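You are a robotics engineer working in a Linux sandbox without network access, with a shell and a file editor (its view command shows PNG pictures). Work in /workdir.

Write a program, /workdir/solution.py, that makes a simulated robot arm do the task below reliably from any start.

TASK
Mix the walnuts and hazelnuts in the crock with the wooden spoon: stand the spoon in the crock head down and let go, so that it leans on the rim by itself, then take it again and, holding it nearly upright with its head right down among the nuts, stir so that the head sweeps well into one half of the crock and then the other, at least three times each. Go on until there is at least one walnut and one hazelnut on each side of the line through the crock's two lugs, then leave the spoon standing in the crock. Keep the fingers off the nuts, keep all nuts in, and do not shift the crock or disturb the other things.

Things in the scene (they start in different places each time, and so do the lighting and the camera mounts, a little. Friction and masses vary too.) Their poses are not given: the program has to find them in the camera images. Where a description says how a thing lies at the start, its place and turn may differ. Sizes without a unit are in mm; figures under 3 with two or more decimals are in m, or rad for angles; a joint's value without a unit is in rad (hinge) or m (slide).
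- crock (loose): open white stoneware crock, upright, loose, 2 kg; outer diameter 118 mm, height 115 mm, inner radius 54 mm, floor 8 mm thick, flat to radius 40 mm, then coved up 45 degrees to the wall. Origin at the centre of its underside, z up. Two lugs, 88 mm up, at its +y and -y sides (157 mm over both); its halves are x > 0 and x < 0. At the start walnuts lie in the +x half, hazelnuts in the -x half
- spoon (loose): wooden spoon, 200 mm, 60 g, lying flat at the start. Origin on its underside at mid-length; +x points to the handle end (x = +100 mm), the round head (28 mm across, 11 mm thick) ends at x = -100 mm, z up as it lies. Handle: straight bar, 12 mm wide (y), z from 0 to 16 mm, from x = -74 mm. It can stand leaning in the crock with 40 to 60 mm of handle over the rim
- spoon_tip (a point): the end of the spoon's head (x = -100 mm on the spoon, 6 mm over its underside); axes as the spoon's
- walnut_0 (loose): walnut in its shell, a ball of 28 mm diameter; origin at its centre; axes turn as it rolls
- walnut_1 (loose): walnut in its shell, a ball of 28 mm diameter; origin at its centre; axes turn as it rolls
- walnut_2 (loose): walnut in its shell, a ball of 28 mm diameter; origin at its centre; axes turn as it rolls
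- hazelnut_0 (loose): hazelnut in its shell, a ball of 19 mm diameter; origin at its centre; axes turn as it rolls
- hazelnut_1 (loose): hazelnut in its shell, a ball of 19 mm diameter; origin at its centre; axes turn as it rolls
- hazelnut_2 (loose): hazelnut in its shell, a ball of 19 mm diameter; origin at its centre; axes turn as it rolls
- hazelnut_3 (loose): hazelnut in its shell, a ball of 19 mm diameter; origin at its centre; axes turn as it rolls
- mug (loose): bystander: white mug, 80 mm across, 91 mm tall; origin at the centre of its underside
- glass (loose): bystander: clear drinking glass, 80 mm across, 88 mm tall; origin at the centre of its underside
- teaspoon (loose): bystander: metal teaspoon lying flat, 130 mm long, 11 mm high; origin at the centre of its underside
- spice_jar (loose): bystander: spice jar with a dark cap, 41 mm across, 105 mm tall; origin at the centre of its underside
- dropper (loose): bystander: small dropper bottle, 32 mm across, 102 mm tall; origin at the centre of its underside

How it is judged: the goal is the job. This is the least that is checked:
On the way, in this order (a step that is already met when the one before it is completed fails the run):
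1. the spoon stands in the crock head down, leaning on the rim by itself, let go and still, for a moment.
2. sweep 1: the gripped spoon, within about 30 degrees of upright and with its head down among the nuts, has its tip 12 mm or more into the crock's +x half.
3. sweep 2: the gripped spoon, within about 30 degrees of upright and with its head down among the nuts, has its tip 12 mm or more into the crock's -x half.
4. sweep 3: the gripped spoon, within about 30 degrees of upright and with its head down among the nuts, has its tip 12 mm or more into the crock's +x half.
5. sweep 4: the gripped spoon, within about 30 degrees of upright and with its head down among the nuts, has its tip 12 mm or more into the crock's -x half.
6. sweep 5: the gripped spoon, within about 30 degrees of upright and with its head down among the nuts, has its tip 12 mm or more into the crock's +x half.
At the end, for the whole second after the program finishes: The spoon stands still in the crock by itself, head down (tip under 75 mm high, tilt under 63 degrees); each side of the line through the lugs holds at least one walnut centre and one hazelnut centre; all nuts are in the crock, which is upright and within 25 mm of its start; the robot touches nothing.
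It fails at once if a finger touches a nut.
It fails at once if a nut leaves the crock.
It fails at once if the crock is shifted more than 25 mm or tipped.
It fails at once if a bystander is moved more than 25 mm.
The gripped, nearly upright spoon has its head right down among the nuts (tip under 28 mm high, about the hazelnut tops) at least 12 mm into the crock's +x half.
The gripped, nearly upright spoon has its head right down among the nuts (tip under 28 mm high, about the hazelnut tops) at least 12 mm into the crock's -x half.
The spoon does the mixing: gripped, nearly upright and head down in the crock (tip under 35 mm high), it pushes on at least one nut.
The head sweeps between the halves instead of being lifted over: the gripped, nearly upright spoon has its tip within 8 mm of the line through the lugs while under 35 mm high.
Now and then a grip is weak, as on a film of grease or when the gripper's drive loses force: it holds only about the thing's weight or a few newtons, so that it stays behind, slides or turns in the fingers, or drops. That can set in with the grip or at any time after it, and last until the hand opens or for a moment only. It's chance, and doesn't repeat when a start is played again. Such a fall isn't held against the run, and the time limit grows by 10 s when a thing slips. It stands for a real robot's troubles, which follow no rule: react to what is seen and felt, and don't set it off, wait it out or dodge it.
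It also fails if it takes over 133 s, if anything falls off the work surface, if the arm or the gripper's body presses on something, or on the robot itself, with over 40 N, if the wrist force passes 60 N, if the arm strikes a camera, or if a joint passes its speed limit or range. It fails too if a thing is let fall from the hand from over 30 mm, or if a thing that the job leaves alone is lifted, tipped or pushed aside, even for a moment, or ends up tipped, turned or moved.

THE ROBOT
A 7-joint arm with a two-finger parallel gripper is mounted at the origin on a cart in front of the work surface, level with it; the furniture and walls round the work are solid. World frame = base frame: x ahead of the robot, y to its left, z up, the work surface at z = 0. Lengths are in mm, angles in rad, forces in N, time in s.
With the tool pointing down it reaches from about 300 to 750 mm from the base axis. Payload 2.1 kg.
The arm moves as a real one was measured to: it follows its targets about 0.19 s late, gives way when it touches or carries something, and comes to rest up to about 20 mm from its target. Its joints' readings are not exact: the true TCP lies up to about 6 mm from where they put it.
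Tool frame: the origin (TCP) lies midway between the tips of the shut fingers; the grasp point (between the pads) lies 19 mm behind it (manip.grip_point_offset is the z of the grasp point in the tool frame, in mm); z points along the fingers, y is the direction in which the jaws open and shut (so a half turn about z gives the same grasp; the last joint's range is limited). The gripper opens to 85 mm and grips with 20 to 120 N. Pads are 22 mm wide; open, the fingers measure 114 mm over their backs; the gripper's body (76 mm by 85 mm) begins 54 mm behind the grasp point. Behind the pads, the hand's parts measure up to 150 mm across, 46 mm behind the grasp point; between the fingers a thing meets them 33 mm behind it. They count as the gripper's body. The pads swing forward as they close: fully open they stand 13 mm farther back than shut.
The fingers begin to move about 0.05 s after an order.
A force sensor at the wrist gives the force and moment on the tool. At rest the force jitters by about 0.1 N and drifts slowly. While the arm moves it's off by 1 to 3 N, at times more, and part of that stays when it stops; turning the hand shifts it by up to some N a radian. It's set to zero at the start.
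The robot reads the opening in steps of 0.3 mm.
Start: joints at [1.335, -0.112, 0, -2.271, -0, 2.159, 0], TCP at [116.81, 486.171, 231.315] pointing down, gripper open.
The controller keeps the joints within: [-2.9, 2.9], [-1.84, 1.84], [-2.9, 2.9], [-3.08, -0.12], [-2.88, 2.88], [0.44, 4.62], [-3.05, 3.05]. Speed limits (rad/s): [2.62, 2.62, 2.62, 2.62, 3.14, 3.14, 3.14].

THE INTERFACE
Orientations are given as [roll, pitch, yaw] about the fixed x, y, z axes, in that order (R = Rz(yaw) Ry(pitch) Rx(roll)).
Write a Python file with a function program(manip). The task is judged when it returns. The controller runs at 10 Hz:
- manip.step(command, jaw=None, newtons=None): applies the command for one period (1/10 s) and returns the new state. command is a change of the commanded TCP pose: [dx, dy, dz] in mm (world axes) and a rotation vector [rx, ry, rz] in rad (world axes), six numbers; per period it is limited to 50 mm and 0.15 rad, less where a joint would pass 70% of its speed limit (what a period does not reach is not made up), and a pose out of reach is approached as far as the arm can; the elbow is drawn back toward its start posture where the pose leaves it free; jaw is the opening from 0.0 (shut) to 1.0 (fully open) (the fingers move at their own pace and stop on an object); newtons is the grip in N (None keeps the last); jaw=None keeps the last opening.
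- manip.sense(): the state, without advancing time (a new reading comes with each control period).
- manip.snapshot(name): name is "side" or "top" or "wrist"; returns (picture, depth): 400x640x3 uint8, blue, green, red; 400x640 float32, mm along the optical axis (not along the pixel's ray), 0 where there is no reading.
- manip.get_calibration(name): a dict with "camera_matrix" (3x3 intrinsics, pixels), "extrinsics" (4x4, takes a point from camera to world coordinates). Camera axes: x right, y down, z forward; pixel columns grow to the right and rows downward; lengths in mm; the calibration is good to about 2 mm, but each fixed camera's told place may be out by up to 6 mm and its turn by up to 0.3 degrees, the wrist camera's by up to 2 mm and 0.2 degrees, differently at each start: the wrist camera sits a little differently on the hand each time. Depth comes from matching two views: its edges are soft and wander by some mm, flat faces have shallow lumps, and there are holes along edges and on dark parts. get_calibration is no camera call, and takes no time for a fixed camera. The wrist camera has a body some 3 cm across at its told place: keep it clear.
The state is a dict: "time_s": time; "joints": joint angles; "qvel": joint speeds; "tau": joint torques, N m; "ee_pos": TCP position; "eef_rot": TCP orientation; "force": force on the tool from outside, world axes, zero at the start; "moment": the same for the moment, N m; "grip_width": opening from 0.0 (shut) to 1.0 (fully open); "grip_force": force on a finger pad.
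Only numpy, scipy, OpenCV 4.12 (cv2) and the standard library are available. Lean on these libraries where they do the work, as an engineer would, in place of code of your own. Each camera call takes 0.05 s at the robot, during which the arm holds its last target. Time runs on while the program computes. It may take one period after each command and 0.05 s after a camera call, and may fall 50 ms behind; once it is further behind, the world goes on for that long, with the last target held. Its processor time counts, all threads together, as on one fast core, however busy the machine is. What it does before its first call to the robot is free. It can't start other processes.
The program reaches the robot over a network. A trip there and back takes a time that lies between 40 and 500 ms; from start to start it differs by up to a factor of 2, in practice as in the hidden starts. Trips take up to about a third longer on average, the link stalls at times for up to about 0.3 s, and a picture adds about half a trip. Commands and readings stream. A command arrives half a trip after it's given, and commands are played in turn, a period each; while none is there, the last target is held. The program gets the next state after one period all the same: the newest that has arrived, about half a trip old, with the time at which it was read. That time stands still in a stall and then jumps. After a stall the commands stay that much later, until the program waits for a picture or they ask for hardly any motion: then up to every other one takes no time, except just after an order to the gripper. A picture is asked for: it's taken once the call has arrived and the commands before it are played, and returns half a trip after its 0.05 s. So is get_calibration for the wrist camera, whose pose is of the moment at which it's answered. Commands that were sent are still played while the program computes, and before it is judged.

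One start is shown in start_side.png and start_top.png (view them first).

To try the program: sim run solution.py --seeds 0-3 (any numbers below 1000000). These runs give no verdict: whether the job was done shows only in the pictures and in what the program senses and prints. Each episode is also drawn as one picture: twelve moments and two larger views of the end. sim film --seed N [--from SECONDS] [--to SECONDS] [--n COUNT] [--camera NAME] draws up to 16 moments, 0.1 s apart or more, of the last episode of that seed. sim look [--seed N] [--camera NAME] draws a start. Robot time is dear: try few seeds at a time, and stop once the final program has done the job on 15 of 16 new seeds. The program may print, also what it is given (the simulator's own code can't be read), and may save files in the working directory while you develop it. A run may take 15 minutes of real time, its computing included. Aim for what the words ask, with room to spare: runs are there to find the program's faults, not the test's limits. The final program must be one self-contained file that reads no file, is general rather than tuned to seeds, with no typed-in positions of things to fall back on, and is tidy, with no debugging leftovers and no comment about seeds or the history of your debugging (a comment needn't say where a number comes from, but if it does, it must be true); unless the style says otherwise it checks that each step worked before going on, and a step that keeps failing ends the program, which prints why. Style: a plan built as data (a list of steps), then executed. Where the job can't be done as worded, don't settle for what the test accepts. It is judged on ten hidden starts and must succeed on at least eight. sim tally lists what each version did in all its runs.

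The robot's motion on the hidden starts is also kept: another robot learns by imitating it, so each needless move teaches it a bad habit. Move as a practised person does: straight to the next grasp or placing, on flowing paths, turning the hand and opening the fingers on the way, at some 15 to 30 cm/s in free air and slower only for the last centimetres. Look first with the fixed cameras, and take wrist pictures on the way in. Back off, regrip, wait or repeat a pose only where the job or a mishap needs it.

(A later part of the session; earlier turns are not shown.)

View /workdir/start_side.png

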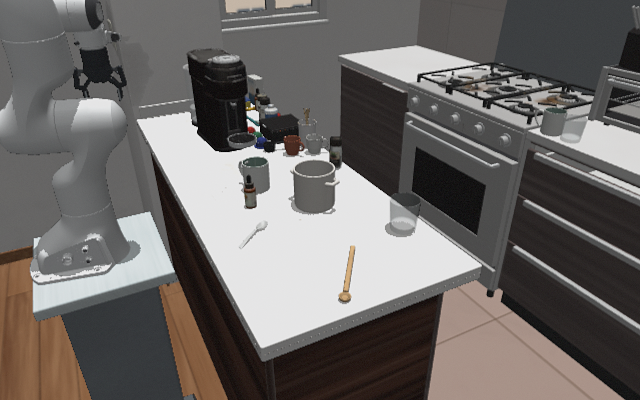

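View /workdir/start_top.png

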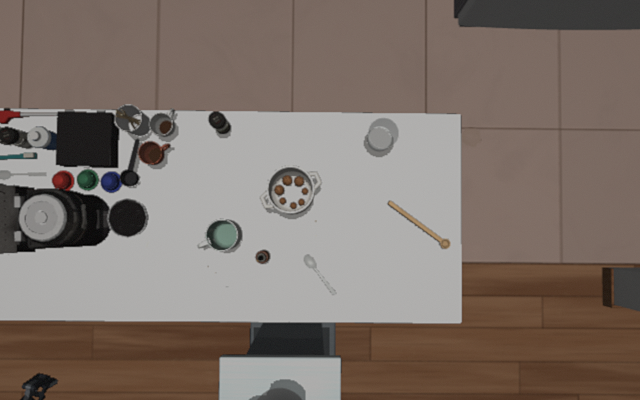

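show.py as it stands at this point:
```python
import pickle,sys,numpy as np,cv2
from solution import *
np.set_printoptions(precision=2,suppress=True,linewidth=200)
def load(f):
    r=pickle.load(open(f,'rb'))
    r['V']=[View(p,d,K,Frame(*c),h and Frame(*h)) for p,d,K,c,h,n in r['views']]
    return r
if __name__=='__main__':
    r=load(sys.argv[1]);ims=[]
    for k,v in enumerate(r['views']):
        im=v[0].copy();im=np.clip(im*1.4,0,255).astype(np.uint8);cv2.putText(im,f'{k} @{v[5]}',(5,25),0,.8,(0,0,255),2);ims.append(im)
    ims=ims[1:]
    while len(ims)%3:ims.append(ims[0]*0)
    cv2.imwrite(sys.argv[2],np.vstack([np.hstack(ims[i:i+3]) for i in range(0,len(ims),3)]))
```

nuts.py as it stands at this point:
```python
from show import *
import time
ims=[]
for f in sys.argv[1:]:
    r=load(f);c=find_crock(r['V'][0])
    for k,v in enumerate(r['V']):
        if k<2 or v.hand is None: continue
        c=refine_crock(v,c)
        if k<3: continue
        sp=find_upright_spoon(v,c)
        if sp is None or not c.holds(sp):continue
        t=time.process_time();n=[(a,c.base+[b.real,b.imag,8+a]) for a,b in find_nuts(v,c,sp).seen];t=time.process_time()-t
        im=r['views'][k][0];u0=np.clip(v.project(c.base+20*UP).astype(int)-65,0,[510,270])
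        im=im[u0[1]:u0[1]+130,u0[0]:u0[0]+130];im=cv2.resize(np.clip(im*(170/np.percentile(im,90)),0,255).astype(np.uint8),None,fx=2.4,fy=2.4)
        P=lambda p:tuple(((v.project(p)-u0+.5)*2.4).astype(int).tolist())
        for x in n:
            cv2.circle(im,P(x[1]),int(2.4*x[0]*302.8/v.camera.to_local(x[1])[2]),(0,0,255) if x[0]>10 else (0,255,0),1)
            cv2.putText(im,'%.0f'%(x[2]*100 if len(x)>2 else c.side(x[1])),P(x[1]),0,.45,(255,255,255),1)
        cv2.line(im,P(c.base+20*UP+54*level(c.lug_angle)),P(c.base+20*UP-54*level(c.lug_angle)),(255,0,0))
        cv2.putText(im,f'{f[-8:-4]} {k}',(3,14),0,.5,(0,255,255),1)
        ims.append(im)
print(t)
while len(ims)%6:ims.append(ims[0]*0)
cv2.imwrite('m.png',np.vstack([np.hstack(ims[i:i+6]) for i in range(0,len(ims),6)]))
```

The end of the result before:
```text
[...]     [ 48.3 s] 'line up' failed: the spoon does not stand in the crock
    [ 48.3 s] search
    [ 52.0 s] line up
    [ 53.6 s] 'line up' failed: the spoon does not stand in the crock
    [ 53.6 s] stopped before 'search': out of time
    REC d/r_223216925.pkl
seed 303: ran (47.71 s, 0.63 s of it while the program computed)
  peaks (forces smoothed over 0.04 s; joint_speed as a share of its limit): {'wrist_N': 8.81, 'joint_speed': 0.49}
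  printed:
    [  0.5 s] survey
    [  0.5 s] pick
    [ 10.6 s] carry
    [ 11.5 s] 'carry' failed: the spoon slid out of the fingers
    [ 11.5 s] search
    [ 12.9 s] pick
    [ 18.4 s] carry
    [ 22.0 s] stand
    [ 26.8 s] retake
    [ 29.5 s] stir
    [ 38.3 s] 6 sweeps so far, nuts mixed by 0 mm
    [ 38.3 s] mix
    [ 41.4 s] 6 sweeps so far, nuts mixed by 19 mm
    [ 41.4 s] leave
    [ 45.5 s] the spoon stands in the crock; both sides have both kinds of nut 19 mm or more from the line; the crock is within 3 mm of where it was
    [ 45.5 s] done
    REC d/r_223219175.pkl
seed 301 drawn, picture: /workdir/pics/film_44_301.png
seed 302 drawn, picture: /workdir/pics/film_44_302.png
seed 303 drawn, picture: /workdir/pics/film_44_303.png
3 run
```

```bash
cd /workdir && python show.py d/r_223213918.pkl m0.png; python show.py d/r_223216925.pkl m1.png; python nuts.py d/r_223213918.pkl
```

View /workdir/m0.png

View /workdir/m.png

View /workdir/m1.png

```text
0.14344415800000032
```

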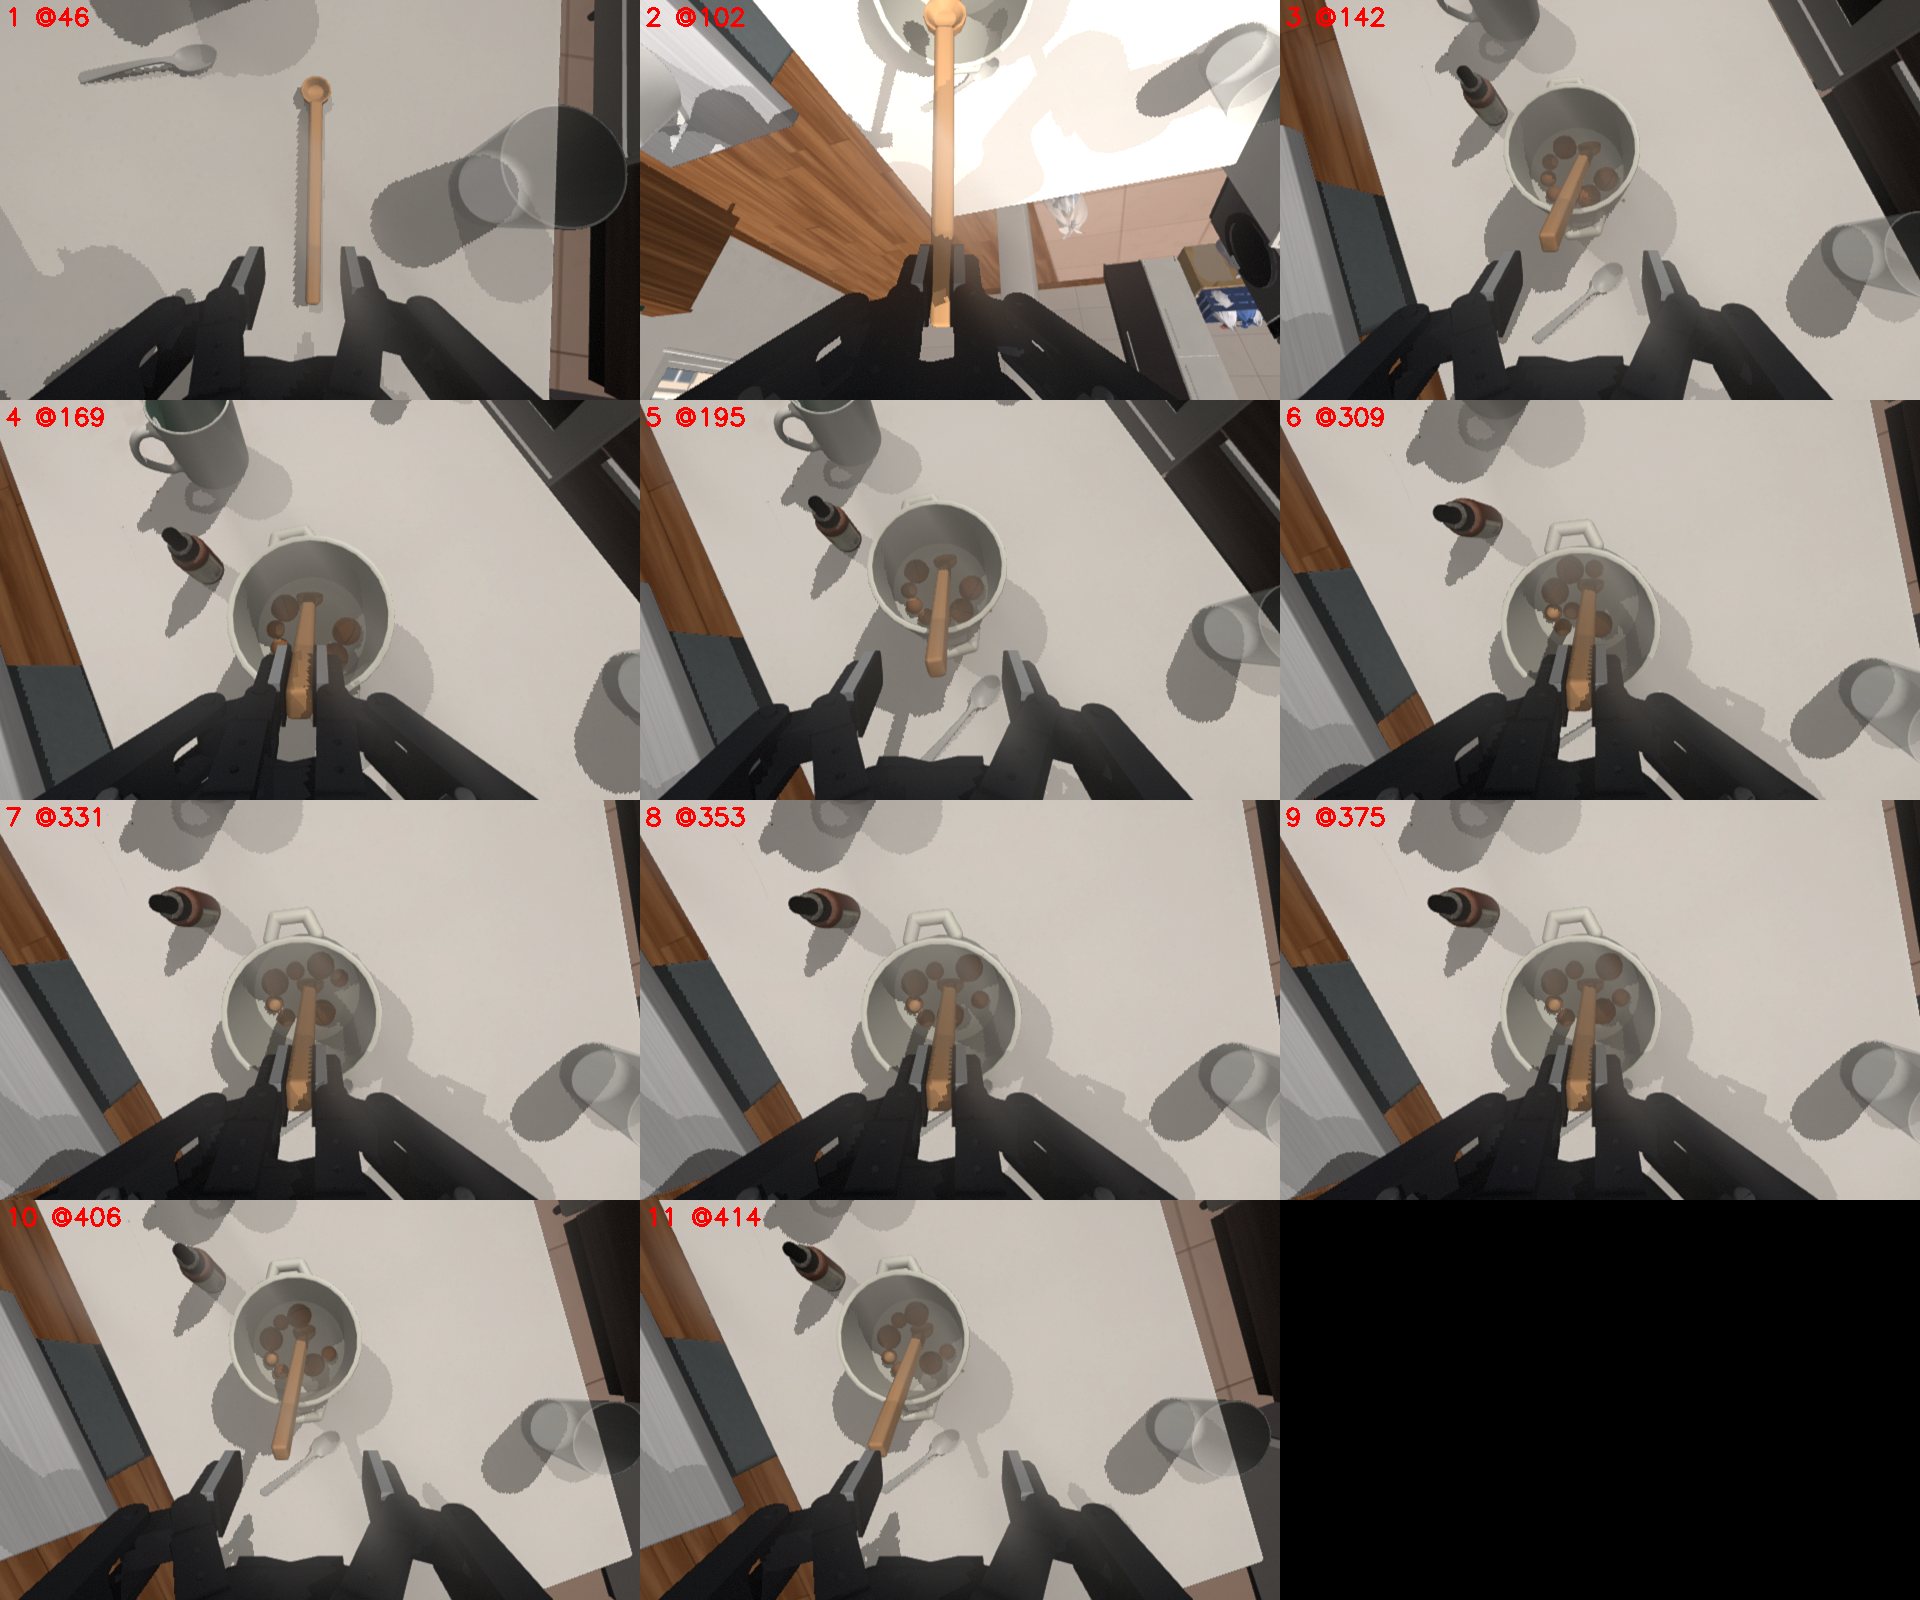

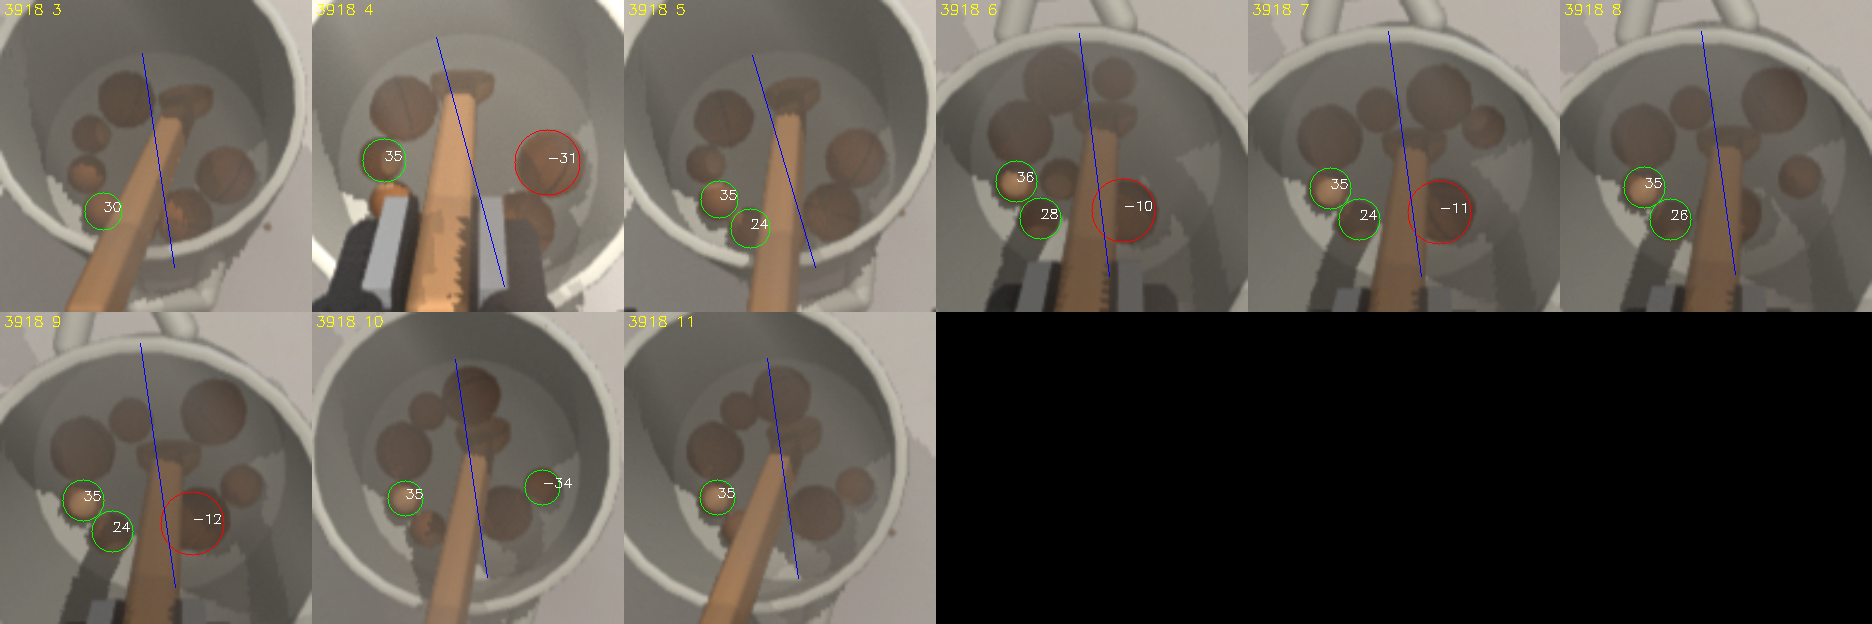

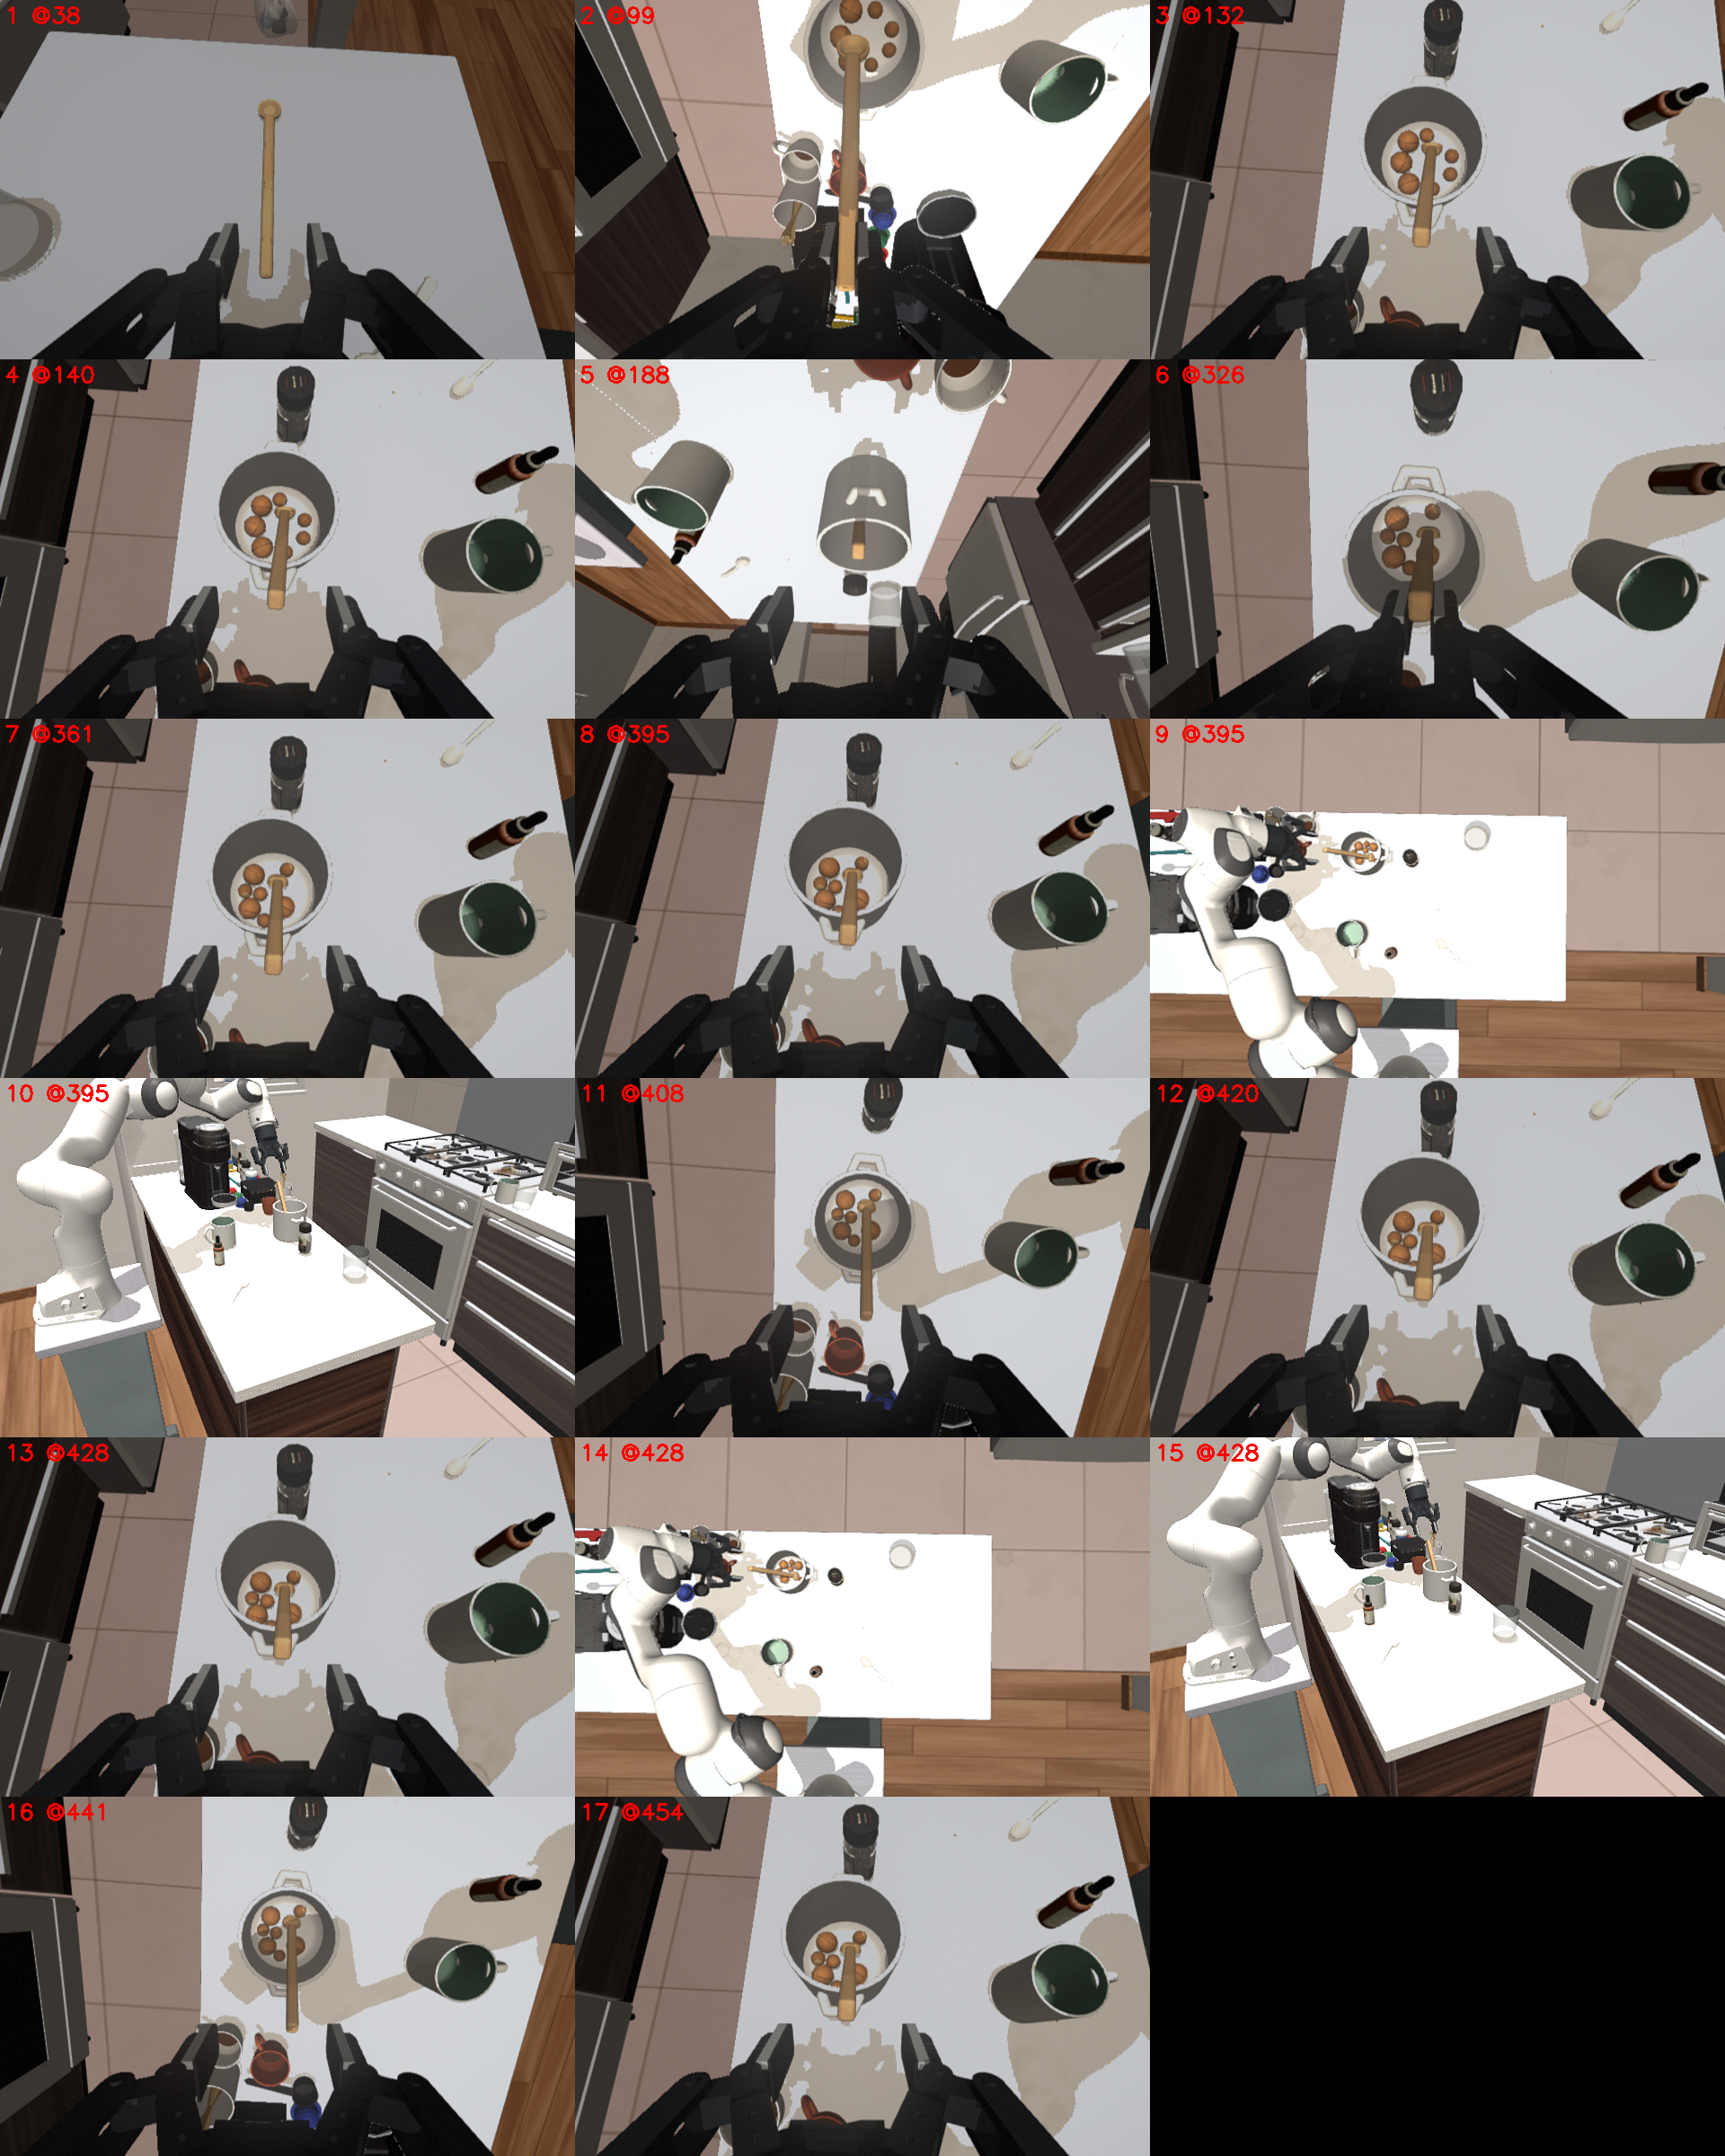

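```bash
cd /workdir && ls -la d | tail -40; cat > t15.py <<'E'
from show import *
rows=[]
for f,ks in (('d/r_223213918.pkl',(2,3,7)),('d/r_223216925.pkl',(3,6,12))):
    r=load(f)
    for k in ks:
        v=r['V'][k];p=r['views'][k][0]
        white=np.median(p[::4,::4][v.table[::4,::4]],axis=0);print(white)
        b=cv2.transform(p,np.diag(white.min()/white));h,s,val=cv2.split(cv2.cvtColor(b,cv2.COLOR_BGR2HSV_FULL))
        m=p.copy();m[v.brown]=(0,0,255)
        rows.append(np.hstack([m,cv2.applyColorMap(np.clip(s*2.0,0,255).astype(np.uint8),cv2.COLORMAP_JET),cv2.applyColorMap(np.clip(h*4.0,0,255).astype(np.uint8),cv2.COLORMAP_JET)])[:330])
cv2.imwrite('m.png',np.vstack(rows))
E
python t15.py
```

View /workdir/m.png

```text
total 529000
drwxr-xr-x 2 agent agent     4096 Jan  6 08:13 .
drwxr-xr-x 4 agent agent     4096 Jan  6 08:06 ..
-rw-r--r-- 1 agent agent 12734559 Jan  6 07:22 e1_1799220148108939054.pkl
-rw-r--r-- 1 agent agent 12734559 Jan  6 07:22 e1_1799220152961795684.pkl
-rw-r--r-- 1 agent agent 18128114 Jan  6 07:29 r_220597286.pkl
-rw-r--r-- 1 agent agent 18126059 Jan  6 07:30 r_220602379.pkl
-rw-r--r-- 1 agent agent 12480116 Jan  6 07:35 r_220925879.pkl
-rw-r--r-- 1 agent agent 54176011 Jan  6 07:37 r_221075989.pkl
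-rw-r--r-- 1 agent agent 65036098 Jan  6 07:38 r_221109835.pkl
-rw-r--r-- 1 agent agent 61441646 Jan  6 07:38 r_221111033.pkl
-rw-r--r-- 1 agent agent 14280776 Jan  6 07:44 r_221479966.pkl
-rw-r--r-- 1 agent agent 17900573 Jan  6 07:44 r_221495117.pkl
-rw-r--r-- 1 agent agent 21523803 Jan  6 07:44 r_221499906.pkl
-rw-r--r-- 1 agent agent 16088962 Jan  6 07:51 r_221918945.pkl
-rw-r--r-- 1 agent agent 16084852 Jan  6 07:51 r_221919409.pkl
-rw-r--r-- 1 agent agent 16112936 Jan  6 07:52 r_221922181.pkl
-rw-r--r-- 1 agent agent 17901257 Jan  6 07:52 r_221945859.pkl
-rw-r--r-- 1 agent agent 21518322 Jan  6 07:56 r_222200325.pkl
-rw-r--r-- 1 agent agent 26982618 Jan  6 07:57 r_222223770.pkl
-rw-r--r-- 1 agent agent 23329249 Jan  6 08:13 r_223213918.pkl
-rw-r--r-- 1 agent agent 34110995 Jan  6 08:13 r_223216925.pkl
-rw-r--r-- 1 agent agent 17929342 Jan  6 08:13 r_223219175.pkl
-rw-r--r-- 1 agent agent  5377944 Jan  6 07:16 start_1799219785688817004.pkl
-rw-r--r-- 1 agent agent  5377944 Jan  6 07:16 start_1799219790951623855.pkl
-rw-r--r-- 1 agent agent  5377944 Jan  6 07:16 start_1799219791186084611.pkl
-rw-r--r-- 1 agent agent  5377944 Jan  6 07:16 start_1799219794589507862.pkl
-rw-r--r-- 1 agent agent  5377944 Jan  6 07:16 start_1799219809196970473.pkl
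-rw-r--r-- 1 agent agent  5377944 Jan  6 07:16 start_1799219817779872726.pkl
-rw-r--r-- 1 agent agent  5377944 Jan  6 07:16 start_1799219817849205611.pkl
-rw-r--r-- 1 agent agent  5377944 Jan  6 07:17 start_1799219826173931258.pkl
[167. 174. 181.]
[132. 138. 143.]
[135. 141. 147.]
[142. 139. 138.]
[146. 144. 142.]
[141. 139. 137.]
```

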